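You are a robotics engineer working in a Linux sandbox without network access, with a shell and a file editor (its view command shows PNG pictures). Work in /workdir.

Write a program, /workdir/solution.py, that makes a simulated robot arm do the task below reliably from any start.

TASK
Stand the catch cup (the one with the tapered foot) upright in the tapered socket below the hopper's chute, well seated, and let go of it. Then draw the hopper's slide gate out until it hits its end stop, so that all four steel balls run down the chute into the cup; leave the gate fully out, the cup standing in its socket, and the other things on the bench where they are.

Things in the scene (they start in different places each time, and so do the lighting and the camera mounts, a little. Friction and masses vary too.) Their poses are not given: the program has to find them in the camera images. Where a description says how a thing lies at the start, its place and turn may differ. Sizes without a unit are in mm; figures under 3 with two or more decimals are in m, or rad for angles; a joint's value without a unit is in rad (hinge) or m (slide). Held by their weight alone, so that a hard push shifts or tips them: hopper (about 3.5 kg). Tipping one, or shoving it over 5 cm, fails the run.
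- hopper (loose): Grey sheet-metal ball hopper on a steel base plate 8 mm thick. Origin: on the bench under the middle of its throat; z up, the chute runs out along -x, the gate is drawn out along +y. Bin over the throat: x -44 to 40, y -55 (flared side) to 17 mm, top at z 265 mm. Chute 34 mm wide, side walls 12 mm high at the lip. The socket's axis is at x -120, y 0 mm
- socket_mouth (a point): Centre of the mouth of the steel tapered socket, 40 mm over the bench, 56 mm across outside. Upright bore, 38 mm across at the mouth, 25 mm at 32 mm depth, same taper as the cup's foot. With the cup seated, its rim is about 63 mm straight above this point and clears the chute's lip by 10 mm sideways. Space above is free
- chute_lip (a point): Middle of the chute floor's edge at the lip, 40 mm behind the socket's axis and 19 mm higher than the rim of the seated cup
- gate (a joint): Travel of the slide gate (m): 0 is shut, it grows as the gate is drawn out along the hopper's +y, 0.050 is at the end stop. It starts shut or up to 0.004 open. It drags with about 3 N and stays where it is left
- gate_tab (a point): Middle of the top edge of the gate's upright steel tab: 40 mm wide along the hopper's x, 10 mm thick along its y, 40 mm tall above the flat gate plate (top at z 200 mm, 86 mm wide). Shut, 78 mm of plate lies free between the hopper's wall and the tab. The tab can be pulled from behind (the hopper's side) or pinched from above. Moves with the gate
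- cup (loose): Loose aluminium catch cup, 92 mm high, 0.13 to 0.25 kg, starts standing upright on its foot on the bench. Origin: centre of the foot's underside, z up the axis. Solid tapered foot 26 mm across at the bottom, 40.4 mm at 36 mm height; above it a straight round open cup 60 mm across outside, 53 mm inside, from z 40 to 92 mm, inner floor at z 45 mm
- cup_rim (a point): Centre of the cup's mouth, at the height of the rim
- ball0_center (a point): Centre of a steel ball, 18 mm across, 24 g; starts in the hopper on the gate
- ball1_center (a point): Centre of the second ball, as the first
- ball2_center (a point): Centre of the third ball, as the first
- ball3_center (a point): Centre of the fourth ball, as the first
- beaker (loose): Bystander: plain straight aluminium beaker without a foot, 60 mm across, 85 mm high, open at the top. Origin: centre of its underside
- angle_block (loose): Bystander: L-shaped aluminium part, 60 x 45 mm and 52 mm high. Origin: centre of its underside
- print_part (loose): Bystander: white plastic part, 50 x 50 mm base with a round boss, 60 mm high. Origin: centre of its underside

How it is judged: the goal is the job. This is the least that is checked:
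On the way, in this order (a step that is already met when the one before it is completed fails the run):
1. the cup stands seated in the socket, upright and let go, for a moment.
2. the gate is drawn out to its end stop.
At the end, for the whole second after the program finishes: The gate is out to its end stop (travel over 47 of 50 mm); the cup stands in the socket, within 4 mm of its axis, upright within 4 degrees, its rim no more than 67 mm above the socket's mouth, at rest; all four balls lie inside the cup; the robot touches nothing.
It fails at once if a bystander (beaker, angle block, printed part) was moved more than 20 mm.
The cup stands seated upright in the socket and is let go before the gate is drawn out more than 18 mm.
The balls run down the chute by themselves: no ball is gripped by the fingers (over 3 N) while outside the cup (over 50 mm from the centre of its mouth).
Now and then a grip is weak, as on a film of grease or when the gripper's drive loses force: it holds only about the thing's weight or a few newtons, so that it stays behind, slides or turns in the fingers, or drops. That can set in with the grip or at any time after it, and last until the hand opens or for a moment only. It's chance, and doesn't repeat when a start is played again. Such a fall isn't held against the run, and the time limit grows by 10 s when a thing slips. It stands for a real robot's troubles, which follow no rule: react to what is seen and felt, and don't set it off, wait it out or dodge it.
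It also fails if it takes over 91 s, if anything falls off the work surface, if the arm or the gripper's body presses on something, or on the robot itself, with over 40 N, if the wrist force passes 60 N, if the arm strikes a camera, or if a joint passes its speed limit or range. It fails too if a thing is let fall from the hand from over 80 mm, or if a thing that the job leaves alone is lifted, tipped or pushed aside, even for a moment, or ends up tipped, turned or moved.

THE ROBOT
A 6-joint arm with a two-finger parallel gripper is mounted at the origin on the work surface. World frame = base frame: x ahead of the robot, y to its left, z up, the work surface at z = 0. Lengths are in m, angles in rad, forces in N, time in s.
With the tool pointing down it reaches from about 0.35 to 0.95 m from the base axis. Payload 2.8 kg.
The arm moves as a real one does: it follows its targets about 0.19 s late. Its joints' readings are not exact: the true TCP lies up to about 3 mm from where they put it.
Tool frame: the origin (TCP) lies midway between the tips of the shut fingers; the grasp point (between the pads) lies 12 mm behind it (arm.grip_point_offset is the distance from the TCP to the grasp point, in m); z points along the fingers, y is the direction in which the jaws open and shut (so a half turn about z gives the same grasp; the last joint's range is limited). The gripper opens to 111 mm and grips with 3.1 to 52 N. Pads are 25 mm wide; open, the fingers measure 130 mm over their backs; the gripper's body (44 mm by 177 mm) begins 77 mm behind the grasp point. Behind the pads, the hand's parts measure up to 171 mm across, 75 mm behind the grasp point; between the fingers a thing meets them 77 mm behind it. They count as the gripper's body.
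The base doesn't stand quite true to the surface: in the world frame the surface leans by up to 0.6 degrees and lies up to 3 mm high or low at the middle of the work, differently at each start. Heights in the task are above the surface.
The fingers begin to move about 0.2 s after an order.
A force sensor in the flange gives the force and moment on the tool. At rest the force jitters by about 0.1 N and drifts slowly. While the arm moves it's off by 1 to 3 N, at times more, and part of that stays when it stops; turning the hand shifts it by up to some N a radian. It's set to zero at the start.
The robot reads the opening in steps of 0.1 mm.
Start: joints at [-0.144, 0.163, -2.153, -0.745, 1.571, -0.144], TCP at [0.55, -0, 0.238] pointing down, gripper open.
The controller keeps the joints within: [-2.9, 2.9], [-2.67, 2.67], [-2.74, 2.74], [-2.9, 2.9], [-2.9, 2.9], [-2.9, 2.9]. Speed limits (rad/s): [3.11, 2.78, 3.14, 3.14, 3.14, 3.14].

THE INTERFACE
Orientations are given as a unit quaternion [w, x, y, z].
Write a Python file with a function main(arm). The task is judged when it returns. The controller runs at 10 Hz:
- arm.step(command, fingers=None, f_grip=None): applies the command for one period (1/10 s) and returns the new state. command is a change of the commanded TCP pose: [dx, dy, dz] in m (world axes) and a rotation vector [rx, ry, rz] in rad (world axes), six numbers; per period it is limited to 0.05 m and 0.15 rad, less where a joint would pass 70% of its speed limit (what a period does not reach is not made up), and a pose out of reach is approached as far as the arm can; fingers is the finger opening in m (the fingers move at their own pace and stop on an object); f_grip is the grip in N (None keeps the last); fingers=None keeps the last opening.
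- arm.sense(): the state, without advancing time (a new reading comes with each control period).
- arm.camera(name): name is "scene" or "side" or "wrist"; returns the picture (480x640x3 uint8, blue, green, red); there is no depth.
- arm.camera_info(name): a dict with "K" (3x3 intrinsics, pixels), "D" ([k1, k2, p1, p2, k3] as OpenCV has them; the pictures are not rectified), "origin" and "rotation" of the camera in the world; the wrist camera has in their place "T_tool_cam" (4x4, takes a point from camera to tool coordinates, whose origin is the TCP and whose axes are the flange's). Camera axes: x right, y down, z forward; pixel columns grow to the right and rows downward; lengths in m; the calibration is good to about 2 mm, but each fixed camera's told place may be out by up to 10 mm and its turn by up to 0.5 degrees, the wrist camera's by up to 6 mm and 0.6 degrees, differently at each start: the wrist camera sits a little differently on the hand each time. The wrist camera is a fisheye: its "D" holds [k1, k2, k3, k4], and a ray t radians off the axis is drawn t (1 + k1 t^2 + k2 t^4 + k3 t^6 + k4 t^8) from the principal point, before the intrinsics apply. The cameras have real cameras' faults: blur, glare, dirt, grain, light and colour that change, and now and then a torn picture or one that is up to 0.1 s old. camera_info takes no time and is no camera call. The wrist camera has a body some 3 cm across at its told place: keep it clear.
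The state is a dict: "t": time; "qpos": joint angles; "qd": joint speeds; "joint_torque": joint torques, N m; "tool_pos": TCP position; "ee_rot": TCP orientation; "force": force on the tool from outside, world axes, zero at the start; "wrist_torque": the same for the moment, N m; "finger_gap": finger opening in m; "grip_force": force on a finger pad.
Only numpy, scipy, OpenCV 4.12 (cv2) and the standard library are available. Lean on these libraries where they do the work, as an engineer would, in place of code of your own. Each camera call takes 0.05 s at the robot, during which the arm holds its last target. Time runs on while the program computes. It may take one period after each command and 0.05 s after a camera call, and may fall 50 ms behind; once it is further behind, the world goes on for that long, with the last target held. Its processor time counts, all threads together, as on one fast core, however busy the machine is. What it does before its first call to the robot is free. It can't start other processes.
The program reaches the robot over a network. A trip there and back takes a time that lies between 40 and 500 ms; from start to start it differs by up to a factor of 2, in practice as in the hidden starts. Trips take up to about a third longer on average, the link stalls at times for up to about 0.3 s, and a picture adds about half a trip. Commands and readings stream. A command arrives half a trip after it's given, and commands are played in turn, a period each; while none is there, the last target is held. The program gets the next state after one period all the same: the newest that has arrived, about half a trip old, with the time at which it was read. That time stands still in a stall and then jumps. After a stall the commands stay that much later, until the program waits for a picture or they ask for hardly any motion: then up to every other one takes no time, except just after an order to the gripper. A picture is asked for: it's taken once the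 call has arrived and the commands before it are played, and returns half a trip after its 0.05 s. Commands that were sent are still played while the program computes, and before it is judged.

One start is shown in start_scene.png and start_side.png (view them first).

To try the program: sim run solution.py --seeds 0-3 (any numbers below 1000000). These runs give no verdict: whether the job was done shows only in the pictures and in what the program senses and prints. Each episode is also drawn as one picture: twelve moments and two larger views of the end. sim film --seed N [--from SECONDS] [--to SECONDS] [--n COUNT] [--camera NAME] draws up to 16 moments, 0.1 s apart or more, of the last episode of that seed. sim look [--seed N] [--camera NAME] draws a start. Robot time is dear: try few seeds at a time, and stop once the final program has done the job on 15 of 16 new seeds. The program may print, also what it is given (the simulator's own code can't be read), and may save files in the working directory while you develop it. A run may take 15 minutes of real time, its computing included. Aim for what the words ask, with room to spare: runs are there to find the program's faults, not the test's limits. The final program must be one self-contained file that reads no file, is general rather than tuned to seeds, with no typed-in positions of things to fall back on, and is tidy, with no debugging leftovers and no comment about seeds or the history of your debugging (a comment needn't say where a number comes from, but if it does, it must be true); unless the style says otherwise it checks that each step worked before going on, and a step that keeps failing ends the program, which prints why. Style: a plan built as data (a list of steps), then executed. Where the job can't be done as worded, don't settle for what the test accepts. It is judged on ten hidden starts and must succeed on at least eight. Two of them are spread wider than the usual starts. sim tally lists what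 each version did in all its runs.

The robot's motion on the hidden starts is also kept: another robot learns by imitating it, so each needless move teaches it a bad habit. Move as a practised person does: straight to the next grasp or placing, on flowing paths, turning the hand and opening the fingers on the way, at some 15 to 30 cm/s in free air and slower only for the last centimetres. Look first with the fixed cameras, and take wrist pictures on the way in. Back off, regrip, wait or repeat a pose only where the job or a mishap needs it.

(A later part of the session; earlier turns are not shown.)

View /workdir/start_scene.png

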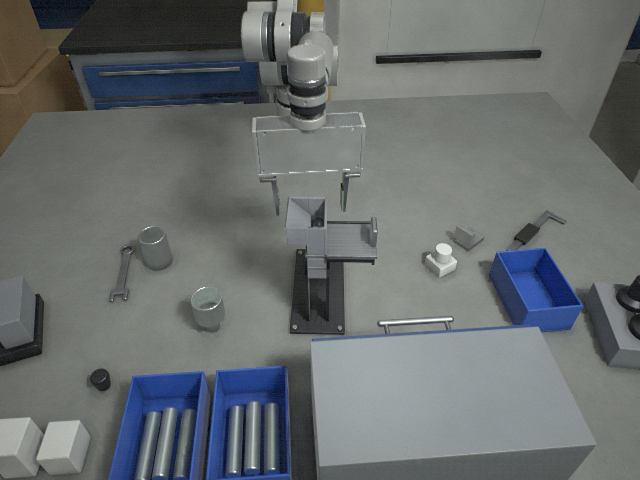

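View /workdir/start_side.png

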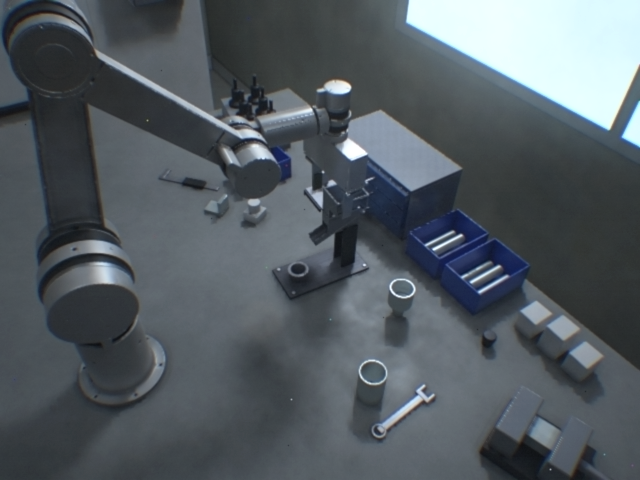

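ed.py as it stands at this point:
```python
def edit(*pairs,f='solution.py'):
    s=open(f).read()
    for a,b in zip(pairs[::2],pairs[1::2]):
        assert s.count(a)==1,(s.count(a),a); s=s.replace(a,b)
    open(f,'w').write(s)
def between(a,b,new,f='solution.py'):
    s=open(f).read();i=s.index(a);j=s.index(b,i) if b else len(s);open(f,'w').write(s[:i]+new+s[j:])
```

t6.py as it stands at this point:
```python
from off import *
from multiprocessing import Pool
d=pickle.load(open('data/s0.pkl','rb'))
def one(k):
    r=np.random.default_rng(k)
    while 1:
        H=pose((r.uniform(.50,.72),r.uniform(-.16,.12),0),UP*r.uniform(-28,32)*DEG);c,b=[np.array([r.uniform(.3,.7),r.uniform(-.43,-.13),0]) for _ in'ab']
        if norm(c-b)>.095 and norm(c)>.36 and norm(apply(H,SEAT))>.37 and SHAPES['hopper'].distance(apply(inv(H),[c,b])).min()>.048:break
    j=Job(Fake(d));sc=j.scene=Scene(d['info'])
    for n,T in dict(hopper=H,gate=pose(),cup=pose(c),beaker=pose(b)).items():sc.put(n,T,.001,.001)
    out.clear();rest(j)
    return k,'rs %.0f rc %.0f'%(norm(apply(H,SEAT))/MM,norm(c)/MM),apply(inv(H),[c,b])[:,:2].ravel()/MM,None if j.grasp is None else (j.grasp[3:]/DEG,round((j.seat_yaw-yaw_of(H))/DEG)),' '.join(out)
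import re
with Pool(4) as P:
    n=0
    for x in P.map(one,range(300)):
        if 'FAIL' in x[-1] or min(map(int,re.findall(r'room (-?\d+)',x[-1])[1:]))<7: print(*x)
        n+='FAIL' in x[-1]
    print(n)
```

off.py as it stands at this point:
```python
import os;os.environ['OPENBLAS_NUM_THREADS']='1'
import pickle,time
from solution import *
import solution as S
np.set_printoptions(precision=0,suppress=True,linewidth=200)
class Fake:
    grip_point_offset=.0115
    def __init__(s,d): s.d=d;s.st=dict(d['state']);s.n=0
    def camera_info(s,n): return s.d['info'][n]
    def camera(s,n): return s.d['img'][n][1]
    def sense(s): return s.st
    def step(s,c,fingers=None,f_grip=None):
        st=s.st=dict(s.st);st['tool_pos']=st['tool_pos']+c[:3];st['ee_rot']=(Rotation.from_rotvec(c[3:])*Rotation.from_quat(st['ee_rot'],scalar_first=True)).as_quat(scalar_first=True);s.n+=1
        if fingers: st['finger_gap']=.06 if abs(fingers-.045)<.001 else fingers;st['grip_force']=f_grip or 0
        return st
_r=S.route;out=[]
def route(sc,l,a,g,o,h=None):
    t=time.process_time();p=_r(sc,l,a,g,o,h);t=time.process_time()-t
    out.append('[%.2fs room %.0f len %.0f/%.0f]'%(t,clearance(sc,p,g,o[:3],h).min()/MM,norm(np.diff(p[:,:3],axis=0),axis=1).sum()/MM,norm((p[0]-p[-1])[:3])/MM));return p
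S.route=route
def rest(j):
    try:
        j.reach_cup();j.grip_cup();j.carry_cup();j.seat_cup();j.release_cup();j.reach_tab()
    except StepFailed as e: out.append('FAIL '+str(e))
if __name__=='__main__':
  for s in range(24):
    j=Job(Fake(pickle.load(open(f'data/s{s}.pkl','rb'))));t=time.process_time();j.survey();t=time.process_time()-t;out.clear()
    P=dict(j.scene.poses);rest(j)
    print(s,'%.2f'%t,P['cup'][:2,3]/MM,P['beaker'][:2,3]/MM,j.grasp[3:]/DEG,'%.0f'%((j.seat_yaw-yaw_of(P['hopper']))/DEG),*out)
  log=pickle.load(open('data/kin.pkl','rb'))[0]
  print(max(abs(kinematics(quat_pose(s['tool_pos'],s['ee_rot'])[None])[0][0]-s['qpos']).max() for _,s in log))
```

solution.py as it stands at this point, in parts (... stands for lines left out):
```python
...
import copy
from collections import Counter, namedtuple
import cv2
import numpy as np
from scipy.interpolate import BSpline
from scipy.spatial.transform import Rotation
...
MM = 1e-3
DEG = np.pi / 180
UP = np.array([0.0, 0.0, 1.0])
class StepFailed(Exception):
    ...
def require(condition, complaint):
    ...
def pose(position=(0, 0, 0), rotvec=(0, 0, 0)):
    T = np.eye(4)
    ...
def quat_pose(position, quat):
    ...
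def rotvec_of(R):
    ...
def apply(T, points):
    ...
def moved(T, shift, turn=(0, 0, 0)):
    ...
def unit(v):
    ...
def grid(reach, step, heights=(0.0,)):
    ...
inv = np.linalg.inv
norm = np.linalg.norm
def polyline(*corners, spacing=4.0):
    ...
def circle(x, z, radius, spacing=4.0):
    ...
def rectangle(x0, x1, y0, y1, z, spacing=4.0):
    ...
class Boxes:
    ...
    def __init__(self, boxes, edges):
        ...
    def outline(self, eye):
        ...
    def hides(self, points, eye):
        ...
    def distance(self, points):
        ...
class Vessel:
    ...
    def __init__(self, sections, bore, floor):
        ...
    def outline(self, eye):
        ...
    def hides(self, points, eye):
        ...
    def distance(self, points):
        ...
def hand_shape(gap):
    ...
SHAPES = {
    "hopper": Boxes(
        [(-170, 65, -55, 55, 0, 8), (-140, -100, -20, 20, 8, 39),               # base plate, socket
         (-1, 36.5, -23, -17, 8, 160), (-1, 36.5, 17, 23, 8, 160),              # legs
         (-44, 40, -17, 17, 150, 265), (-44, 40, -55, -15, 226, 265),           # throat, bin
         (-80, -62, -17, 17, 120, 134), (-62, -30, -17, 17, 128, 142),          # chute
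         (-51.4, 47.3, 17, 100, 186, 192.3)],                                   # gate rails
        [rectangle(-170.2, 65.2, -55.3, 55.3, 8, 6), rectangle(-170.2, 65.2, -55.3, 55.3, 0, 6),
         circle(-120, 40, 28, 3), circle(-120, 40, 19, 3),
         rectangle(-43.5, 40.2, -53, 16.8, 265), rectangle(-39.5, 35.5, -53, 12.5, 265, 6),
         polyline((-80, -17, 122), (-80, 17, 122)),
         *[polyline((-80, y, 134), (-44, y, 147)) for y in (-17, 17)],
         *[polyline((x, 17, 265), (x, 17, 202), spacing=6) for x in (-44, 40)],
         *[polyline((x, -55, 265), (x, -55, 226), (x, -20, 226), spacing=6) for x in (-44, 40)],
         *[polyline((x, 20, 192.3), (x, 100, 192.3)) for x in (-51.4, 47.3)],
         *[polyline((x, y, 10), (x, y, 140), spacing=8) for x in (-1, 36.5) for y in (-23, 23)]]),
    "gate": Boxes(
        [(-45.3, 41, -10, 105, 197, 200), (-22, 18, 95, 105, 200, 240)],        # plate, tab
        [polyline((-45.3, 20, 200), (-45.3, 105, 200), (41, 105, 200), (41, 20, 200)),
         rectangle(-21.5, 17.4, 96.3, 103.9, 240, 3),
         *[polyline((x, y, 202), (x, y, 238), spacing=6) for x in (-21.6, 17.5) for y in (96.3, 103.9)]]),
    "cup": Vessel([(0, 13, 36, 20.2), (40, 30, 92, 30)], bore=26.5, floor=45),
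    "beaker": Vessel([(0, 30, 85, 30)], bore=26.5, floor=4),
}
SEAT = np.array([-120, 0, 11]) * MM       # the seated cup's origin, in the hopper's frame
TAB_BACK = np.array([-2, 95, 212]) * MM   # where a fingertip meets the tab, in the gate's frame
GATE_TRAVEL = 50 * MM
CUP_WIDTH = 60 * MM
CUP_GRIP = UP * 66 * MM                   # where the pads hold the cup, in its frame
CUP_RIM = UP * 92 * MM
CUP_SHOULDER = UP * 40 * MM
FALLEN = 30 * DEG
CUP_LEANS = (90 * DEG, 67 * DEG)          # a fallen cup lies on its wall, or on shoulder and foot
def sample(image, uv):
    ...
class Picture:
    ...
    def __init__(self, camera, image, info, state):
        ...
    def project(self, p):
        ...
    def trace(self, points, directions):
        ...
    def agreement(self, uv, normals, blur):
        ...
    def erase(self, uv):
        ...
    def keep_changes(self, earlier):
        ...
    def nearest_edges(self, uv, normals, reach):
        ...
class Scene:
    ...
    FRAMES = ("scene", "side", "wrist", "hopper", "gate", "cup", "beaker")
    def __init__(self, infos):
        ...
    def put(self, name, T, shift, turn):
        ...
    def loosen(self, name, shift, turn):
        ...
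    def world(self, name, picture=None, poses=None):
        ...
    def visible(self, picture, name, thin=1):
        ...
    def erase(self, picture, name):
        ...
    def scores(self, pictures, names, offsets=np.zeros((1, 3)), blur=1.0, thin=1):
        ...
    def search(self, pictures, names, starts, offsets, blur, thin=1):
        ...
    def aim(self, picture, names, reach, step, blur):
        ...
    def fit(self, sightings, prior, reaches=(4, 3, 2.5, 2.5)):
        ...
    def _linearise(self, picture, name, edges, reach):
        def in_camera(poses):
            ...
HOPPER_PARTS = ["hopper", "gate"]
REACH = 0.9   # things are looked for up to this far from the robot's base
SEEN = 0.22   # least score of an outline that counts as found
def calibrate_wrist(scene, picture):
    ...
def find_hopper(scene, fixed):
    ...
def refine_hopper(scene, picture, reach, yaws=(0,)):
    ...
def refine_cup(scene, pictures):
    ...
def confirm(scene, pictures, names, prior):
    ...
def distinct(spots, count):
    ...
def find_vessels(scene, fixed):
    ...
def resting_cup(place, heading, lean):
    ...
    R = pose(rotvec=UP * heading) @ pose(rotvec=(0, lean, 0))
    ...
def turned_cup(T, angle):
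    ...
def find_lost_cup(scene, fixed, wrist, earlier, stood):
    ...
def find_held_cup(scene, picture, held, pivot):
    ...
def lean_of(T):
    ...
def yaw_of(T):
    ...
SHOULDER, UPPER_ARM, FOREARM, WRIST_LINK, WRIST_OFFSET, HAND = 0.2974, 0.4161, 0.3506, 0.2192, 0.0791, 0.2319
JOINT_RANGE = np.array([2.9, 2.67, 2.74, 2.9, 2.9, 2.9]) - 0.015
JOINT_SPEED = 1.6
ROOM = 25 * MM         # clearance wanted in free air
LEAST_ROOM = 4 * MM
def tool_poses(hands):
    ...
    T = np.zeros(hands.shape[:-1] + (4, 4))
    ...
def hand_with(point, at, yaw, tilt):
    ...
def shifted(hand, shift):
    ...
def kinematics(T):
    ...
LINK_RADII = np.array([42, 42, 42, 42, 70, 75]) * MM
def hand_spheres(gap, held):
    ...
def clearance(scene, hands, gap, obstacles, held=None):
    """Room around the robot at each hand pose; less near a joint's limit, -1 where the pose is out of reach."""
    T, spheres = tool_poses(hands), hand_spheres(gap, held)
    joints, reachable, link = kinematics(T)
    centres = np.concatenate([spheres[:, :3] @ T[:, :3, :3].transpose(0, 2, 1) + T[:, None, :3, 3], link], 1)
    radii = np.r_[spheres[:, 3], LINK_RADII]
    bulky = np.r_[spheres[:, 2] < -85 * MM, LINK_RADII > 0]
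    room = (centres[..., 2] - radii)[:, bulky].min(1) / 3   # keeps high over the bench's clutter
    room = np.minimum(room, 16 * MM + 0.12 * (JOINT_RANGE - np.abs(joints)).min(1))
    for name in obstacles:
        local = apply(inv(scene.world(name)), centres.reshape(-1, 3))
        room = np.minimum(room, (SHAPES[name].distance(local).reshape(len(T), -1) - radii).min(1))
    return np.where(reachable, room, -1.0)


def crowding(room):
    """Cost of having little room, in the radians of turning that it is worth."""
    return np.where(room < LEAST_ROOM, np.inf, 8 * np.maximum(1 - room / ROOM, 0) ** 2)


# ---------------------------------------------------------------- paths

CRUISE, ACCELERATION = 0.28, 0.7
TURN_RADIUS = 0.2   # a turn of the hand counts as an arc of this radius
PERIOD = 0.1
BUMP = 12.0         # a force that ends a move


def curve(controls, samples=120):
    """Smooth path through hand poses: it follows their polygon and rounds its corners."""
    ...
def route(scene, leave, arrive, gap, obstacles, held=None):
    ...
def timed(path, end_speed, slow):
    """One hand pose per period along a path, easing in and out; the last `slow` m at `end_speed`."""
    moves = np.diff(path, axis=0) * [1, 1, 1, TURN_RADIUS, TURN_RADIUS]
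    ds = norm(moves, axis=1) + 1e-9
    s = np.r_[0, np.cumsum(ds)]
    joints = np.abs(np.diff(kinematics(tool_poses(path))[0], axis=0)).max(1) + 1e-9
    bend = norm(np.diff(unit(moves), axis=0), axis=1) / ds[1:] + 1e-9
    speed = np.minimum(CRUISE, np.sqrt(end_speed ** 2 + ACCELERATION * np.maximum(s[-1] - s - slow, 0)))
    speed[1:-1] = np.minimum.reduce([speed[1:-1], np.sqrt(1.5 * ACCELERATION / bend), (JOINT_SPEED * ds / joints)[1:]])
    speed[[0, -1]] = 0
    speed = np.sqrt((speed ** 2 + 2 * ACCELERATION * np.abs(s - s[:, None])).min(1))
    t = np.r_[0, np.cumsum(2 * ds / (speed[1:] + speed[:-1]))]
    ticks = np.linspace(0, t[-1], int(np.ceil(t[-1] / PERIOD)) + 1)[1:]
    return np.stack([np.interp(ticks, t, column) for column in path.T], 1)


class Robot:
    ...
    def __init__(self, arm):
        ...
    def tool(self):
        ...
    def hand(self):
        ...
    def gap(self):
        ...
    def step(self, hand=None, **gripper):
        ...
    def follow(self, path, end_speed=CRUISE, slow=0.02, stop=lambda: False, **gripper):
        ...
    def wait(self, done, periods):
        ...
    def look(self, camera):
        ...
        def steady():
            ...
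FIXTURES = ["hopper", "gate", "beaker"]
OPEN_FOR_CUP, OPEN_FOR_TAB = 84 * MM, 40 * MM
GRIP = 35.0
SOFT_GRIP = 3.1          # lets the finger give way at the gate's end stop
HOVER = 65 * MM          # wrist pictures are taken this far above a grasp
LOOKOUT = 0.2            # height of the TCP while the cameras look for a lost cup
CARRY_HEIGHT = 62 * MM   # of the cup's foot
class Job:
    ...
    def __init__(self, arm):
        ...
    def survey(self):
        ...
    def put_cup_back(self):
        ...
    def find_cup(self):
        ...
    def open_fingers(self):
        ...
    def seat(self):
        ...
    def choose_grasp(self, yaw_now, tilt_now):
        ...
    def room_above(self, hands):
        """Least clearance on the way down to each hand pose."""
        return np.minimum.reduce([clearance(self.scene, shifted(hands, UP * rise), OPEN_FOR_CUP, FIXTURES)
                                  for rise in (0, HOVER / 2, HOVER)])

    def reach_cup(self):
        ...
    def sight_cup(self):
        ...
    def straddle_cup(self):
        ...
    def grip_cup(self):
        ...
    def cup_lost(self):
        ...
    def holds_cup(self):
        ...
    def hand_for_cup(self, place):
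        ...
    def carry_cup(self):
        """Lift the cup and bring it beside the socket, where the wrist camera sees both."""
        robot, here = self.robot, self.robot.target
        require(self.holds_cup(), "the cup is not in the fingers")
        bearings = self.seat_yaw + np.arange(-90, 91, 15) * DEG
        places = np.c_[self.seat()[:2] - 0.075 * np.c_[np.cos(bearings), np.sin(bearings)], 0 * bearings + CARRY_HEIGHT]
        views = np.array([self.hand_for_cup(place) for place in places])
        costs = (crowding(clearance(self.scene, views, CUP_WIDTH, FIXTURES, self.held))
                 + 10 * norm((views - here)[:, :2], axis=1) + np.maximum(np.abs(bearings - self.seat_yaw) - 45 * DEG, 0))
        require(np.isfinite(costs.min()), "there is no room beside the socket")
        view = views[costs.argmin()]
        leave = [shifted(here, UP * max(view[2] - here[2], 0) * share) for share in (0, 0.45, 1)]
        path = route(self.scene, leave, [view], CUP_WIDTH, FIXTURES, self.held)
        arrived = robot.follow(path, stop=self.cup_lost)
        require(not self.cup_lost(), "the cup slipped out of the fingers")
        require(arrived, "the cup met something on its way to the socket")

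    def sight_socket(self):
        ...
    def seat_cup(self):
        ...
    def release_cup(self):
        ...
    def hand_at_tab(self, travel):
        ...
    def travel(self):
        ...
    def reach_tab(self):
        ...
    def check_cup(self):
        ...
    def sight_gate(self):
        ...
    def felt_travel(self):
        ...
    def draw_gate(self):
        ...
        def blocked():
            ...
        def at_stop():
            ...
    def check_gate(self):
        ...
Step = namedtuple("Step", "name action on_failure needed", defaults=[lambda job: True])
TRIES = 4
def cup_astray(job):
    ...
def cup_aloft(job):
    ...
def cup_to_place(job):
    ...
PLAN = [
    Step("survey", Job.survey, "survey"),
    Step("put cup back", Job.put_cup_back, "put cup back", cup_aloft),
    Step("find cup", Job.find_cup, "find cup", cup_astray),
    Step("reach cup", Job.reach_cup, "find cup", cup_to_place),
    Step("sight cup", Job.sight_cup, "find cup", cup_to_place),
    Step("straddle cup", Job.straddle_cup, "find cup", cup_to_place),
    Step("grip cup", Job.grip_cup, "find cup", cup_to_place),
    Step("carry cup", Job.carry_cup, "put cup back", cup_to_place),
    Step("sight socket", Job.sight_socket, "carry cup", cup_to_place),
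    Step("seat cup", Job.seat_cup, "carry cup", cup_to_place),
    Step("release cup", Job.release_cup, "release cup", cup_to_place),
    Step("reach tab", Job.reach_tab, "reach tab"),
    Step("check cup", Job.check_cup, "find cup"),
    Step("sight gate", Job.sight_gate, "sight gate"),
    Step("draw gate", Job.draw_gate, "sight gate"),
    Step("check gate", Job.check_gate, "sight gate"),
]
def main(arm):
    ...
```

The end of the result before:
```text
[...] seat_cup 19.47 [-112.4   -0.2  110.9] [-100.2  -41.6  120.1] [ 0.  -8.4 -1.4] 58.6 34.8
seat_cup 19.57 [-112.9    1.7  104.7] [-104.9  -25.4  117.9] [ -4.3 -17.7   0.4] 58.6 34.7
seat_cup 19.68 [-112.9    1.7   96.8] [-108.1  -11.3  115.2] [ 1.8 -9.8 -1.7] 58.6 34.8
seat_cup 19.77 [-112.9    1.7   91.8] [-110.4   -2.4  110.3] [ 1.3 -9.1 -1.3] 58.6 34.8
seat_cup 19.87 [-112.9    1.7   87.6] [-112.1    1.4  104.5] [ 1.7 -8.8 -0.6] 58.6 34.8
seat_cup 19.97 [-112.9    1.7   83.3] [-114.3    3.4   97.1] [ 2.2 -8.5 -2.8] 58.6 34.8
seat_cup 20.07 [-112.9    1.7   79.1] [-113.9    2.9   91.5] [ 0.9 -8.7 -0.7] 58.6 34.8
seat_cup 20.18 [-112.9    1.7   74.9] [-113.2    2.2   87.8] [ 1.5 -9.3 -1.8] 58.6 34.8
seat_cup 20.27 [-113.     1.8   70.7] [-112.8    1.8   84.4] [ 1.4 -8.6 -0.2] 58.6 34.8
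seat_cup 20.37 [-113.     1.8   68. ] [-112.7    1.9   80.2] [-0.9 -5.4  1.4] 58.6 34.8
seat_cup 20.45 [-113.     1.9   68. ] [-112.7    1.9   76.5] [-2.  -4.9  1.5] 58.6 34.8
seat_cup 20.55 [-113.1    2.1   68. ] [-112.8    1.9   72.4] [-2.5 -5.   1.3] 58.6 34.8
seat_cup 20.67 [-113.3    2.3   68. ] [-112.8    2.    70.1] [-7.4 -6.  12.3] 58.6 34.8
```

```bash
cd /workdir; python3 - <<'E'
from ed import *
between("        bearings = self.seat_yaw","        require(np.isfinite(costs.min())",'''        hopper, bearings = self.scene.poses["hopper"], np.arange(-90, 91, 15) * DEG
        places = apply(hopper, SEAT - 75 * MM * np.c_[np.cos(bearings), np.sin(bearings), 0 * bearings])
        views = np.array([self.hand_for_cup(place + UP * (CARRY_HEIGHT - SEAT[2])) for place in places])
        askance = np.arccos(np.cos(bearings + yaw_of(hopper) - self.seat_yaw))
        costs = (crowding(clearance(self.scene, views, CUP_WIDTH, FIXTURES, self.held))
                 + 10 * norm((views - here)[:, :2], axis=1) + np.maximum(askance - 45 * DEG, 0))
''')
E
cat > t7.py <<'E'
import re
src=open('t6.py').read().split('import re')[0];exec(src)
_c=S.clearance;L=[]
def cl(sc,h,g,o,held=None):
    r=_c(sc,h,g,o,held)
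    if len(h)==32:L.append((r,h,sc,g,o,held))
    return r
S.clearance=cl
for k in (11,15,32,43,126,149,297,12,250,239):
    x=one(k);print(*x);r,h,sc,g,o,held=max(L[-161:],key=lambda a:(a[0].min(),a[0].sum()));i=r.argmin()
    print('   ',r/MM,'\n   ',i,kinematics(tool_poses(h))[0][i]*100,apply(inv(sc.poses['hopper']),h[i,:3])/MM,[_c(sc,h[i:i+1],g,[n],held)/MM for n in o])
E
python3 t7.py
```

```text
11 rs 411 rc 496 [-266. -331.   87. -405.] (array([0., 5.]), 32) [0.02s room 17 len 514/481] [0.01s room 20 len 289/289] FAIL there is no clear path
    [   11.    11. -1000. -1000.    11.    11.    11.    11.    12.    14.    14.    13.    11.     8.    11.    14.    13.    13.    24.    32.    38.    44.    50.    56.    61.    65.    67.    64.
    57.    49.    40.    36.] 
    2 [ -32.   62. -273. -182.  165. -102.] [-119.    1.   72.] [array([-1000.]), array([-1000.]), array([-1000.]), array([-1000.])]
15 rs 397 rc 476 [ -82. -366.  207. -404.] (array([0., 5.]), 165) [0.01s room 17 len 373/352] [0.12s room 7 len 488/443] [0.04s room 14 len 307/256]
    [11. 11. 11. 11. 11. 11. 11. 11. 12. 14. 17. 20. 24. 26. 28. 30. 30. 26. 23. 19. 16. 18. 21. 26. 27. 21. 21. 25. 31. 31. 32. 36.] 
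    1 [   3.   48. -268. -151.  160. -276.] [-121.    0.   67.] [array([14.]), array([20.]), array([22.]), array([11.])]
32 rs 416 rc 484 [ -85. -233.  166. -125.] (array([0., 5.]), 25) [0.04s room 12 len 357/299] [0.01s room 13 len 163/162] [0.02s room 12 len 290/255]
    [41. 41. 41. 41. 41. 41. 41. 41. 41. 41. 41. 41. 41. 41. 41. 40. 40. 39. 39. 38. 37. 37. 35. 34. 32. 30. 28. 26. 24. 21. 14. 15.] 
    30 [ -43.   38. -270. -157.  163.  -74.] [-115.  -97.  117.] [array([14.]), array([19.]), array([19.])]
43 rs 440 rc 701 [ 126. -118. -142. -306.] (array([-30., -16.]), -139) [0.02s room 17 len 314/263] [0.01s room 24 len 245/245] [0.13s room 6 len 460/254]
    [11. 11. 11. 11. 11. 11. 10.  9.  9.  7.  6.  6.  7. 11. 18. 21. 23. 26. 31. 36. 42. 48. 54. 60. 65. 69. 67. 55. 43. 47. 11. 36.] 
    10 [ -40.   52. -271. -180.  182.  206.] [-118.    2.  115.] [array([6.]), array([17.]), array([17.]), array([16.])]
126 rs 421 rc 796 [ 376. -376.  -29. -329.] (array([-10.,  16.]), -26) [0.01s room 13 len 462/447] FAIL there is no clear path
    [ 66.  66.  66.  66.  66.  66.  66.  66.  66.  66.  66.  66.  66.  67.  68.  69.  70.  72.  74.  76.  79.  68.  56.  45.  36.  28.  -1. -16.  -9. -18.  -1.  37.] 
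    29 [  19.   38. -269. -167.  135.   92.] [-78. -27. 148.] [array([-18.]), array([14.]), array([20.])]
149 rs 406 rc 663 [ 127. -179.  -84. -225.] (array([20.,  5.]), -155) [0.04s room 14 len 385/334] [0.02s room 24 len 274/269] [0.08s room 9 len 389/256]
    [39. 39. 39. 39. 39. 39. 39. 39. 39. 39. 39. 39. 39. 40. 41. 42. 44. 45. 39. 34. 30. 29. 29. 31. 34. 35. 37. 41. 30. 24. 28. 28.] 
    29 [ -52.   34. -252. -126.  149.  184.] [ -72. -107.  117.] [array([24.]), array([41.]), array([41.])]
297 rs 403 rc 573 [ -40. -316. -188. -113.] (array([0., 0.]), 30) [0.05s room 14 len 495/438] [0.07s room 16 len 430/401] [0.02s room 10 len 290/256]
    [68. 67. 67. 67. 67. 67. 68. 67. 67. 68. 68. 68. 68. 68. 69. 71. 72. 71. 69. 66. 64. 61. 57. 53. 48. 43. 37. 31. 26. 20. 18. 16.] 
    31 [ -17.   29. -272. -144.  157.  -52.] [-139.   72.  116.] [array([16.]), array([16.]), array([16.])]
12 rs 462 rc 494 [ -53. -465.  -61. -367.] (array([30., 16.]), -3) [0.01s room 17 len 418/402] [0.12s room 6 len 600/529] [0.02s room 19 len 289/254]
    [43. 43. 43. 43. 43. 43. 43. 43. 43. 43. 43. 43. 42. 39. 36. 32. 28. 24. 21. 21. 24. 30. 36. 41. 46. 41. 35. 28. 23. 15. 14. 23.] 
    30 [  17.   65. -270. -204.  145.   42.] [-123.  -15.  117.] [array([14.]), array([19.]), array([19.])]
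250 rs 441 rc 576 [  36. -471.  241. -339.] (array([ 0., 10.]), 23) [0.02s room 14 len 510/477] [0.12s room 1 len 591/570] [0.02s room 16 len 289/255]
    [11. 11. 11. 11. 11. 11. 11. 11. 12. 14. 17. 19. 19. 18. 17. 17. 19. 22. 25. 30. 33. 35. 34. 33. 28. 24. 21. 16. 18. 23. 29. 36.] 
    1 [  -2.   80. -269. -210.  157.   -2.] [-118.    1.   67.] [array([20.]), array([20.]), array([20.]), array([11.])]
239 rs 405 rc 757 [  39. -528. -234. -359.] (array([0., 0.]), 31) [0.01s room 17 len 467/452] [0.12s room 17 len 649/626] [0.03s room 10 len 303/256]
    [68. 67. 67. 67. 67. 67. 68. 67. 67. 68. 68. 68. 68. 68. 69. 71. 72. 74. 76. 78. 81. 83. 86. 86. 75. 64. 53. 42. 32. 24. 18. 18.] 
    31 [  20.   29. -271. -143.  157.  -50.] [-139.   72.  116.] [array([18.]), array([18.]), array([18.])]
```

```bash
cd /workdir; python3 - <<'E'
from ed import *
between("def route(","def timed",'''def evenly(path, samples):
    """Evenly spaced poses of a path."""
    s = np.r_[0, np.cumsum(norm(np.diff(path, axis=0) * ARC, axis=1))]
    return path[np.minimum(np.searchsorted(s, np.linspace(0, s[-1], samples)), len(path) - 1)]


def route(scene, leave, arrive, gap, obstacles, held=None):
    """The shortest clear curve that begins along the poses `leave` and ends along `arrive`."""
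    a, b = leave[-1], arrive[0]
    half = abs(a[2] - b[2]) / 2
    offsets = sorted(grid(0.16, 0.04, (-half, 0, half, half + 0.04, half + 0.09)),
                     key=lambda d: norm((b - a)[:3] / 2 + d) + norm((b - a)[:3] / 2 - d) + 0.2 * norm(d))
    detours = [(offset, (0.5,)) for offset in offsets[:40] + offsets[40::3]]
    detours += [(offset, (0.15, 0.85)) for offset in offsets[::3]]
    best = -np.inf, None, None
    for offset, shares in detours:
        path = curve([*leave, *[shifted(a + share * (b - a), offset) for share in shares], *arrive])
        hands = evenly(path, 40)
        room = clearance(scene, hands, gap, obstacles, held)
        wanted = np.minimum(*[room[end] + 0.1 * norm((hands - hands[end])[:, :2], axis=1) for end in (0, -1)])
        spare = (room - np.minimum(wanted, ROOM)).min()
        if spare > best[0] + 0.5 * MM:
            best = spare, path, room
        if spare > -4 * MM:
            break
    _, path, room = best
    require(room.min() > min(LEAST_ROOM, room[0] - 3 * MM), "there is no clear path")
    return path


''')
edit("- 0.015\n","- 0.01\n","room = np.minimum(room, 16 * MM + 0.12 * (JOINT_RANGE - np.abs(joints)).min(1))",
"slack = (JOINT_RANGE - np.abs(joints)).min(1)\n    room = np.minimum(room, np.interp(slack, (0, 0.02, 0.1), (LEAST_ROOM, 17 * MM, ROOM)))",
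"for rise in (0, HOVER / 2, HOVER)]","for rise in np.linspace(0, HOVER, 4)]")
E
python3 t6.py; python3 off.py | cut -c1-170
```

```text
multiprocessing.pool.RemoteTraceback: 
"""
Traceback (most recent call last):
  File "/workdir/t6.py", line 11, in one
    out.clear();rest(j)
                ~~~~^^^
  File "/workdir/off.py", line 23, in rest
    j.reach_cup();j.grip_cup();j.carry_cup();j.seat_cup();j.release_cup();j.reach_tab()
    ~~~~~~~~~~~^^
  File "/workdir/solution.py", line 884, in reach_cup
    path = route(self.scene, leave, [shifted(hover, UP * 30 * MM), hover], max(robot.gap, OPEN_FOR_CUP), obstacles)
  File "/workdir/off.py", line 18, in route
    t=time.process_time();p=_r(sc,l,a,g,o,h);t=time.process_time()-t
                            ~~^^^^^^^^^^^^^^
  File "/workdir/solution.py", line 688, in route
    hands = evenly(path, 40)
  File "/workdir/solution.py", line 673, in evenly
    s = np.r_[0, np.cumsum(norm(np.diff(path, axis=0) * ARC, axis=1))]
                                                        ^^^
NameError: name 'ARC' is not defined
"""

The above exception was the direct cause of the following exception:

Traceback (most recent call last):
  File "/workdir/t6.py", line 16, in <module>
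    for x in P.map(one,range(300)):
             ~~~~~^^^^^^^^^^^^^^^^
NameError: name 'ARC' is not defined
Traceback (most recent call last):
  File "/workdir/off.py", line 28, in <module>
    P=dict(j.scene.poses);rest(j)
                          ~~~~^^^
  File "/workdir/off.py", line 23, in rest
    j.reach_cup();j.grip_cup();j.carry_cup();j.seat_cup();j.release_cup();j.reach_tab()
    ~~~~~~~~~~~^^
  File "/workdir/solution.py", line 884, in reach_cup
    path = route(self.scene, leave, [shifted(hover, UP * 30 * MM), hover], max(robot.gap, OPEN_FOR_CUP), obstacles)
  File "/workdir/off.py", line 18, in route
    t=time.process_time();p=_r(sc,l,a,g,o,h);t=time.process_time()-t
                            ~~^^^^^^^^^^^^^^
  File "/workdir/solution.py", line 688, in route
    hands = evenly(path, 40)
  File "/workdir/solution.py", line 673, in evenly
    s = np.r_[0, np.cumsum(norm(np.diff(path, axis=0) * ARC, axis=1))]
                                                        ^^^
NameError: name 'ARC' is not defined
```

```bash
cd /workdir; python3 - <<'E'
from ed import *
edit("TURN_RADIUS = 0.2   # a turn of the hand counts as an arc of this radius","ARC = np.array([1, 1, 1, 0.2, 0.2])   # a turn of the hand counts as an arc of 0.2 m radius","[1, 1, 1, TURN_RADIUS, TURN_RADIUS]","ARC")
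E
python3 t6.py; python3 off.py | cut -c1-170; sed -n '/^class Robot/,$p' solution.py
```

```text
43 rs 440 rc 701 [ 126. -118. -142. -306.] (array([-30., -16.]), -139) [0.02s room 17 len 314/263] [0.00s room 22 len 245/245] [0.24s room 6 len 432/254]
126 rs 421 rc 796 [ 376. -376.  -29. -329.] (array([-10.,  16.]), -26) [0.00s room 13 len 462/447] FAIL there is no clear path
142 rs 416 rc 713 [ 163. -102.  112. -257.] (array([130.,  24.]), 39) [0.03s room 25 len 291/263] [0.02s room 25 len 285/278] [0.04s room 5 len 298/252]
170 rs 395 rc 665 [  89. -211. -252. -304.] (array([10., 10.]), -162) [0.01s room 15 len 272/246] [0.02s room 21 len 258/252] [0.07s room 6 len 358/257]
1
0 0.73 [ 466. -344.] [ 574. -300.] [ 0. 10.] 14 [0.03s room 15 len 431/388] [0.00s room 19 len 252/252] [0.02s room 18 len 290/256]
1 0.71 [ 645. -210.] [ 423. -332.] [10. 16.] -11 [0.05s room 12 len 356/274] [0.00s room 25 len 203/203] [0.03s room 25 len 298/255]
2 0.72 [ 611. -200.] [ 497. -313.] [50. 24.] 1 [0.10s room 12 len 403/258] [0.01s room 18 len 162/161] [0.02s room 20 len 288/253]
3 0.69 [ 491. -222.] [ 647. -288.] [10. 10.] 23 [0.02s room 15 len 329/280] [0.00s room 22 len 173/173] [0.03s room 17 len 301/254]
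4 0.69 [ 518. -246.] [ 663. -271.] [-10.  16.] 1 [0.01s room 13 len 317/293] [0.00s room 25 len 175/175] [0.02s room 22 len 289/255]
5 0.67 [ 566. -248.] [ 428. -306.] [10. 10.] 23 [0.02s room 16 len 344/296] [0.17s room 22 len 470/395] [0.02s room 17 len 290/255]
6 0.71 [ 491. -215.] [ 386. -198.] [ 0. 16.] 1 [0.00s room 25 len 258/250] [0.00s room 25 len 136/136] [0.02s room 21 len 289/255]
7 0.69 [ 464. -189.] [ 565. -276.] [ 0. 16.] 6 [0.00s room 25 len 244/236] [0.00s room 25 len 115/115] [0.02s room 21 len 289/254]
8 0.71 [ 647. -172.] [ 418. -264.] [10. 10.] 15 [0.01s room 14 len 290/252] [0.01s room 21 len 233/233] [0.03s room 19 len 301/255]
9 0.69 [ 529. -400.] [ 646. -260.] [10. 16.] -5 [0.00s room 25 len 424/416] [0.00s room 25 len 309/309] [0.02s room 18 len 288/255]
10 0.70 [ 614. -304.] [ 438. -290.] [-10.  16.] -1 [0.03s room 12 len 389/346] [0.01s room 21 len 296/294] [0.02s room 23 len 289/255]
11 0.71 [ 550. -324.] [ 442. -314.] [10. 16.] -7 [0.00s room 25 len 354/345] [0.00s room 25 len 274/274] [0.02s room 18 len 287/255]
12 0.70 [ 429. -380.] [ 620. -260.] [ 0. 16.] 8 [0.00s room 22 len 423/415] [0.01s room 21 len 419/415] [0.02s room 22 len 289/254]
13 0.71 [ 660. -250.] [ 438. -281.] [ 0. 16.] 5 [0.06s room 13 len 402/313] [0.02s room 23 len 248/243] [0.02s room 22 len 289/254]
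14 0.70 [ 380. -320.] [ 640. -259.] [10. 16.] -8 [0.00s room 25 len 387/379] [0.00s room 25 len 200/200] [0.02s room 17 len 287/255]
15 0.69 [ 412. -184.] [ 610. -254.] [10. 10.] 23 [0.00s room 23 len 267/259] [0.00s room 22 len 175/175] [0.02s room 17 len 289/255]
16 0.69 [ 495. -227.] [ 464. -328.] [-10.  16.] -9 [0.00s room 25 len 269/260] [0.00s room 25 len 64/64] [0.02s room 23 len 290/255]
17 0.69 [ 519. -176.] [ 433. -362.] [ 0. 16.] 1 [0.00s room 25 len 223/216] [0.00s room 24 len 107/107] [0.02s room 21 len 289/255]
18 0.67 [ 378. -188.] [ 609. -254.] [20.  5.] 32 [0.01s room 16 len 336/300] [0.00s room 18 len 90/90] [0.02s room 10 len 290/256]
19 0.67 [ 628. -340.] [ 470. -294.] [10. 16.] -1 [0.17s room 23 len 442/368] [0.08s room 24 len 307/254] [0.03s room 21 len 297/254]
20 0.68 [ 622. -342.] [ 402. -304.] [ 0. 16.] -5 [0.07s room 25 len 415/369] [0.00s room 25 len 239/239] [0.02s room 21 len 289/255]
21 0.67 [ 314. -316.] [ 631. -319.] [10. 10.] 21 [0.00s room 25 len 418/410] [0.01s room 21 len 372/371] [0.02s room 19 len 291/256]
22 0.64 [ 649. -257.] [ 459. -302.] [10. 16.] 0 [0.05s room 17 len 344/299] [0.00s room 23 len 237/237] [0.02s room 19 len 287/254]
23 0.68 [ 452. -192.] [ 615. -306.] [-10.  16.] 0 [0.00s room 25 len 252/244] [0.00s room 25 len 174/174] [0.02s room 23 len 290/255]
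0.00033738010453776557
class Robot:
    """The arm, with the hand pose that it was last told to reach."""

    def __init__(self, arm):
        self.arm = arm
        self.infos = {name: arm.camera_info(name) for name in ("scene", "side", "wrist")}
        self.state = arm.sense()
        self.target = self.hand

    @property
    def tool(self):
        return quat_pose(self.state["tool_pos"], self.state["ee_rot"])

    @property
    def hand(self):
        T = self.tool
        return np.r_[T[:3, 3], np.arctan2(T[0, 1], -T[1, 1]), np.arctan2(T[2, 0], -T[2, 2])]

    @property
    def gap(self):
        return self.state["finger_gap"]

    def step(self, hand=None, **gripper):
        hand = self.target if hand is None else hand
        turn = rotvec_of(tool_poses(hand)[:3, :3] @ tool_poses(self.target)[:3, :3].T)
        self.state = self.arm.step(np.r_[(hand - self.target)[:3], turn], **gripper)
        self.target = hand

    def follow(self, path, end_speed=CRUISE, slow=0.02, stop=lambda: False, **gripper):
        """Move along a path, setting the fingers halfway. Returns False if `stop` or an
        unexpected force ended the move early."""
        free, hands = self.state["force"], timed(path, end_speed, slow)
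        for i, hand in enumerate(hands):
            self.step(hand, **(gripper if i == len(hands) // 2 else {}))
            if stop() or min(norm(self.state["force"] - free), norm(self.state["force"])) > BUMP:
                return False
        return True

    def wait(self, done, periods):
        for _ in range(periods):
            if done():
                return True
            self.step()
        return done()

    def look(self, camera):
        """Take a picture; a wrist picture only once the hand has all but come to rest."""
        def steady():
            return camera != "wrist" or np.abs(self.state["qd"]).max() < 0.06

        self.wait(steady, 2)
        for _ in range(3):
            image = self.arm.camera(camera)
            self.state = self.arm.sense()
            if steady():
                break
        return Picture(camera, image, self.infos[camera], self.state)


# ---------------------------------------------------------------- the job

FIXTURES = ["hopper", "gate", "beaker"]
OPEN_FOR_CUP, OPEN_FOR_TAB = 84 * MM, 40 * MM
GRIP = 35.0
SOFT_GRIP = 3.1          # lets the finger give way at the gate's end stop
HOVER = 65 * MM          # wrist pictures are taken this far above a grasp
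LOOKOUT = 0.2            # height of the TCP while the cameras look for a lost cup
CARRY_HEIGHT = 62 * MM   # of the cup's foot


class Job:
    """The steps of the job. Each checks its result and raises StepFailed if it did not work."""

    def __init__(self, arm):
        self.robot = Robot(arm)
        self.grip_point = -UP * arm.grip_point_offset
        self.scene = None
        self.first_pictures = None
        self.stood = None       # pose in which the cup was last found
        self.grasp = None       # hand pose that takes the cup
        self.seat_yaw = None    # heading of the hand at the socket
        self.held = None        # pose of the cup in the tool frame
        self.cup_known = False  # the hand has not gone for the cup since it was last found
        self.cup_seated = False

    def survey(self):
        robot = self.robot
        self.scene = Scene(robot.infos)
        fixed, wrist = [robot.look("scene"), robot.look("side")], robot.look("wrist")
        self.first_pictures = copy.deepcopy(fixed)
        calibrate_wrist(self.scene, wrist)
        find_hopper(self.scene, fixed)
        refine_hopper(self.scene, wrist, 15 * MM, yaws=(-1.5, 0, 1.5))
        find_vessels(self.scene, fixed)
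        self.stood = self.scene.poses["cup"]
        self.cup_known = True

    def put_cup_back(self):
        """After a mishap with the cup still in the fingers: set it down where it was taken."""
        arrive = [shifted(self.grasp, UP * CARRY_HEIGHT * share) for share in (1, 0.45, 0)]
        path = route(self.scene, [self.robot.target], arrive, CUP_WIDTH, FIXTURES, self.held)
        self.robot.follow(path, 0.05)
        require(norm((self.robot.target - self.grasp)[:3]) < 35 * MM, "the cup cannot be put back")

    def find_cup(self):
        """After a mishap: let go, lift the hand out of the way and look for the cup."""
        robot, scene = self.robot, self.scene
        self.open_fingers()
        here = robot.target
        if here[2] < LOOKOUT - 5 * MM:
            rises = np.array([shifted(here, UP * rise) for rise in np.linspace(0, LOOKOUT - here[2], 12)])
            room = clearance(scene, rises, robot.gap, FIXTURES)
            top = np.cumprod(room >= min(room[0], LEAST_ROOM)).sum() - 1
            robot.follow(curve([here, rises[max(top, 1)]]))
        fixed, wrist = [robot.look("scene"), robot.look("side")], robot.look("wrist")
        find_lost_cup(scene, fixed, wrist, self.first_pictures, self.stood)
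        self.stood = cup = scene.poses["cup"]
        self.cup_known = True
        self.cup_seated = norm(cup[:3, 3] - self.seat()) < 7 * MM and lean_of(cup) < 10 * DEG

    def open_fingers(self):
        robot = self.robot
        if robot.gap < OPEN_FOR_CUP - 2 * MM:
            robot.step(fingers=OPEN_FOR_CUP, f_grip=GRIP)
            require(robot.wait(lambda: robot.gap > CUP_WIDTH + 3 * MM, 20), "the fingers did not open")

    def seat(self):
        return apply(self.scene.poses["hopper"], SEAT)

    def choose_grasp(self, yaw_now, tilt_now):
        """Pick the grasp, and the heading at the socket, with room at both and little turning."""
        scene, cup = self.scene, self.scene.poses["cup"]
        yaws = np.arange(-170, 171, 10) * DEG
        if lean_of(cup) < FALLEN:
            options = [(yaw, tilt, tilt) for tilt in np.array([-16, -10, -5, 0, 5, 10, 16, 24]) * DEG for yaw in yaws]
        else:
            options = [(np.arctan2(side * cup[1, 2], side * cup[0, 2]), tilt, tilt + side * lean_of(cup))
                       for side in (1, -1) for tilt in -side * np.arange(0, 71, 7) * DEG]
        seatings = {}
        for tilt in {option[2] for option in options}:
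            hands = np.array([hand_with(self.grip_point, self.seat() + CUP_GRIP, yaw, tilt) for yaw in yaws])
            seatings[tilt] = crowding(self.room_above(hands))
        grasps = np.array([hand_with(self.grip_point, apply(cup, CUP_GRIP), *option[:2]) for option in options])
        costs = crowding(self.room_above(grasps)) + np.hypot(grasps[:, 3] - yaw_now, grasps[:, 4] - tilt_now)
        costs = (costs[:, None] + np.array([seatings[option[2]] for option in options])
                 + 0.5 * np.abs(yaws - grasps[:, 3:4]) + 0.5 * np.abs(yaws - yaw_of(scene.poses["hopper"])))
        i, j = np.unravel_index(costs.argmin(), costs.shape)
        require(np.isfinite(costs[i, j]), "there is no room to take the cup and seat it")
        self.grasp, self.seat_yaw = grasps[i], yaws[j]

    def room_above(self, hands):
        """Least clearance on the way down to each hand pose."""
        return np.minimum.reduce([clearance(self.scene, shifted(hands, UP * rise), OPEN_FOR_CUP, FIXTURES)
                                  for rise in np.linspace(0, HOVER, 4)])

    def reach_cup(self):
        robot = self.robot
        here = robot.target
        self.cup_known = False
        self.choose_grasp(*here[3:])
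        hover = shifted(self.grasp, UP * HOVER)
        obstacles = FIXTURES + ["cup"]
        rises = np.array([shifted(here, UP * rise) for rise in np.arange(0, 0.081, 0.005)])
        room = clearance(self.scene, rises, robot.gap, obstacles)
        # The fingers may start close to the bin, or inside it: then they first go straight up.
        clear = rises[np.minimum(room, 12 * MM).argmax()]
        leave = [clear, shifted(clear, UP * 20 * MM)] if clear[2] > here[2] else [here]
        path = route(self.scene, leave, [shifted(hover, UP * 30 * MM), hover], max(robot.gap, OPEN_FOR_CUP), obstacles)
        if clear[2] > here[2]:
            path = np.vstack([curve([here, clear], 20)[:-1], path])
        require(robot.follow(path, fingers=OPEN_FOR_CUP), "the hand met something on its way to the cup")

    def sight_cup(self):
        """Correct the cup's pose with the wrist camera, or with the fixed ones if it is dazzled."""
        robot, scene = self.robot, self.scene
        try:
            refine_cup(scene, [robot.look("wrist")])
        except StepFailed:
            refine_cup(scene, [robot.look("scene"), robot.look("side")])
        if lean_of(scene.poses["cup"]) > FALLEN:
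            self.choose_grasp(*self.grasp[3:])
            require(norm((self.grasp - robot.target)[3:]) < 30 * DEG, "the cup has turned")
        self.grasp = hand_with(self.grip_point, apply(scene.poses["cup"], CUP_GRIP), *self.grasp[3:])

    def straddle_cup(self):
        down = curve([self.robot.target, *[shifted(self.grasp, UP * HOVER * share) for share in (0.8, 0.5, 0)]])
        require(self.robot.follow(down, 0.08), "the fingers met something beside the cup")

    def grip_cup(self):
        robot = self.robot
        for _ in range(2):
            self.open_fingers()
            robot.step(fingers=CUP_WIDTH - 15 * MM, f_grip=GRIP)
            if robot.wait(lambda: robot.state["grip_force"] > GRIP / 2 or self.cup_lost(), 15):
                break
        require(self.holds_cup(), "the fingers did not close on the cup")
        require(robot.state["grip_force"] > GRIP / 4, "the grip is too weak to carry the cup")
        self.held = inv(tool_poses(self.grasp)) @ self.scene.poses["cup"]

    def cup_lost(self):
        return self.robot.gap < CUP_WIDTH - 8 * MM

    def holds_cup(self):
        return abs(self.robot.gap - CUP_WIDTH) < 5 * MM

    def hand_for_cup(self, place):
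        """The hand pose that holds the cup upright with its foot at `place`."""
        return hand_with(self.held[:3, 3], place, self.seat_yaw, np.arctan2(self.held[0, 2], -self.held[2, 2]))

    def carry_cup(self):
        """Lift the cup and bring it beside the socket, where the wrist camera sees both."""
        robot, here = self.robot, self.robot.target
        require(self.holds_cup(), "the cup is not in the fingers")
        hopper, bearings = self.scene.poses["hopper"], np.arange(-90, 91, 15) * DEG
        places = apply(hopper, SEAT - 75 * MM * np.c_[np.cos(bearings), np.sin(bearings), 0 * bearings])
        views = np.array([self.hand_for_cup(place + UP * (CARRY_HEIGHT - SEAT[2])) for place in places])
        askance = np.arccos(np.cos(bearings + yaw_of(hopper) - self.seat_yaw))
        costs = (crowding(clearance(self.scene, views, CUP_WIDTH, FIXTURES, self.held))
                 + 10 * norm((views - here)[:, :2], axis=1) + np.maximum(askance - 45 * DEG, 0))
        require(np.isfinite(costs.min()), "there is no room beside the socket")
        view = views[costs.argmin()]
        leave = [shifted(here, UP * max(view[2] - here[2], 0) * share) for share in (0, 0.45, 1)]
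        path = route(self.scene, leave, [view], CUP_WIDTH, FIXTURES, self.held)
        arrived = robot.follow(path, stop=self.cup_lost)
        require(not self.cup_lost(), "the cup slipped out of the fingers")
        require(arrived, "the cup met something on its way to the socket")

    def sight_socket(self):
        """Measure, in one picture, the socket and how the cup sits in the fingers."""
        scene, picture = self.scene, self.robot.look("wrist")
        require(self.holds_cup(), "the cup slipped out of the fingers")
        self.held = inv(picture.tool) @ find_held_cup(scene, picture, self.held, self.grip_point)
        scene.loosen("hopper", 2 * MM, 0.2 * DEG)
        refine_hopper(scene, picture, 9 * MM)

    def seat_cup(self):
        """Lower the foot into the taper, giving way to side forces, until the socket carries it."""
        robot, here = self.robot, self.robot.target
        seated, free = self.hand_for_cup(self.seat()), robot.state["force"]
        above = shifted(seated, UP * (CARRY_HEIGHT - SEAT[2]))
        lift = [shifted(here, UP * (above - here)[2])] if (above - here)[2] > 5 * MM else []
        path = curve([here, *lift, above, shifted(seated, UP * 28 * MM), seated])
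        robot.follow(path, 0.045, 0.025, stop=lambda: self.cup_lost() or (robot.state["force"] - free)[2] > 6)
        for _ in range(40):
            push, height = robot.state["force"] - free, robot.hand[2] - seated[2]
            if self.cup_lost() or height < -4 * MM or (push[2] > 3 and height < 2.5 * MM) or norm(push) > 15:
                break
            yielding = np.clip(0.1 * (push[:2] - np.clip(push[:2], -2, 2)), -0.5, 0.5) * MM
            sinking = np.clip(robot.hand[2] - 3 * MM - robot.target[2], -0.8 * MM, 0)
            robot.step(shifted(robot.target, np.r_[yielding, sinking]))
        require(self.holds_cup(), "the cup slipped out of the fingers")
        require(height < 4 * MM, "the cup stopped short of its seat")

    def release_cup(self):
        self.open_fingers()
        self.scene.put("cup", self.scene.poses["hopper"] @ pose(SEAT), 3 * MM, 1 * DEG)

    def hand_at_tab(self, travel):
        """The hand pose whose inner finger touches the back of the tab at this gate travel."""
        hopper = self.scene.poses["hopper"]
        return hand_with((0, OPEN_FOR_TAB / 2, 0), apply(hopper, TAB_BACK + (0, travel, 0)), yaw_of(hopper), 0)

    def travel(self):
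        return self.scene.poses["gate"][1, 3]

    def reach_tab(self):
        robot, here = self.robot, self.robot.target
        hover = shifted(self.hand_at_tab(self.travel() - 10 * MM), UP * 50 * MM)
        leave = [here, shifted(here, UP * 30 * MM), shifted(here, UP * 80 * MM)]
        path = route(self.scene, leave, [hover], OPEN_FOR_CUP, FIXTURES + ["cup"])
        arrived = robot.follow(path, fingers=OPEN_FOR_TAB, f_grip=SOFT_GRIP)
        require(arrived, "the hand met something on its way to the gate")

    def check_cup(self):
        """The side camera must show a cup in the socket, unless it cannot even make out the hopper."""
        scene, picture, offsets = self.scene, self.robot.look("side"), grid(5 * MM, 1 * MM)
        hopper = scene.scores([picture], ["hopper"], offsets, 0.8).max()
        picture.keep_changes(self.first_pictures[1])
        cup = scene.scores([picture], ["cup"], offsets, 0.8).max()
        if hopper > SEEN and cup < 0.18 * hopper:
            self.cup_known = False
            raise StepFailed("the cup does not stand in the socket")

    def sight_gate(self):
        scene, picture = self.scene, self.robot.look("wrist")
        scene.loosen("hopper", 2 * MM, 0.3 * DEG)
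        refine_hopper(scene, picture, 7.5 * MM)

    def felt_travel(self):
        """The gate's travel, given that the inner finger lies against the tab."""
        pad = apply(inv(self.scene.poses["hopper"]) @ self.robot.tool, (0, self.robot.gap / 2, 0))
        return pad[1] - TAB_BACK[1]

    def draw_gate(self):
        """Hook a finger behind the tab, pull until its pad feels the end stop, and lift off."""
        robot, start = self.robot, self.travel()
        outward = self.scene.poses["hopper"][:3, 1]
        loads = []
        if robot.gap > OPEN_FOR_TAB + 1 * MM:   # a second pull, with a firmer finger
            robot.step(fingers=OPEN_FOR_TAB, f_grip=2 * SOFT_GRIP)
            robot.wait(lambda: robot.gap < OPEN_FOR_TAB + 1 * MM, 10)

        def blocked():
            loads.append(robot.state["grip_force"])
            dragging = [load for load in loads if load > 0.4]
            stiffer = len(dragging) > 3 and loads[-1] > min(np.median(dragging) + 0.9, SOFT_GRIP)
            return stiffer or robot.gap > OPEN_FOR_TAB + 1.5 * MM

        def at_stop():
            return blocked() and self.felt_travel() > GATE_TRAVEL - 4 * MM

        nearly_out = GATE_TRAVEL - 2 * MM
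        hands = [self.hand_at_tab(min(travel, nearly_out)) for travel in (start - 10 * MM, start - 2 * MM, nearly_out)]
        path = curve([robot.target, shifted(hands[0], UP * 20 * MM), *hands])
        if robot.follow(path, 0.05, GATE_TRAVEL + 4 * MM - start, stop=at_stop):
            for _ in range(14):
                if at_stop():
                    break
                robot.step(shifted(robot.target, outward * 0.6 * MM))
        stopped = robot.wait(at_stop, 5)
        travel = GATE_TRAVEL if stopped else np.clip(self.felt_travel(), start, GATE_TRAVEL)
        self.scene.put("gate", pose((0, travel, 0)), np.array([0, 2, 0]) * MM, 0)
        back = shifted(robot.target, -outward * 12 * MM)
        freed = robot.follow(curve([robot.target, back, shifted(back, UP * 15 * MM), shifted(back, UP * 55 * MM)]))
        if not stopped:
            self.open_fingers()
            raise StepFailed("the finger did not feel the gate's end stop")
        require(freed, "the hand is caught at the gate")

    def check_gate(self):
        self.sight_gate()
        require(self.travel() > GATE_TRAVEL - 2.5 * MM, "the gate is not fully out")


# ---------------------------------------------------------------- the plan

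Step = namedtuple("Step", "name action on_failure needed", defaults=[lambda job: True])
TRIES = 4


def cup_astray(job):
    return not job.cup_known


def cup_aloft(job):
    return cup_astray(job) and job.holds_cup() and job.robot.target[2] > job.grasp[2] + 5 * MM


def cup_to_place(job):
    return not job.cup_seated


PLAN = [
    Step("survey", Job.survey, "survey"),
    Step("put cup back", Job.put_cup_back, "put cup back", cup_aloft),
    Step("find cup", Job.find_cup, "find cup", cup_astray),
    Step("reach cup", Job.reach_cup, "find cup", cup_to_place),
    Step("sight cup", Job.sight_cup, "find cup", cup_to_place),
    Step("straddle cup", Job.straddle_cup, "find cup", cup_to_place),
    Step("grip cup", Job.grip_cup, "find cup", cup_to_place),
    Step("carry cup", Job.carry_cup, "put cup back", cup_to_place),
    Step("sight socket", Job.sight_socket, "carry cup", cup_to_place),
    Step("seat cup", Job.seat_cup, "carry cup", cup_to_place),
    Step("release cup", Job.release_cup, "release cup", cup_to_place),
    Step("reach tab", Job.reach_tab, "reach tab"),
    Step("check cup", Job.check_cup, "find cup"),
    Step("sight gate", Job.sight_gate, "sight gate"),
    Step("draw gate", Job.draw_gate, "sight gate"),
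    Step("check gate", Job.check_gate, "sight gate"),
]


def main(arm):
    job, failures = Job(arm), Counter()
    position = {step.name: i for i, step in enumerate(PLAN)}
    i = 0
    while i < len(PLAN):
        step = PLAN[i]
        try:
            if step.needed(job):
                step.action(job)
            i += 1
        except StepFailed as why:
            failures[step.name] += 1
            if failures[step.name] == TRIES:
                print(f"Giving up: '{step.name}' failed {TRIES} times, last because {why}.")
                return
            print(f"'{step.name}' failed: {why}. Going on from '{step.on_failure}'.")
            i = position[step.on_failure]
    print("Done: the cup is seated and the gate is out at its end stop.")
```

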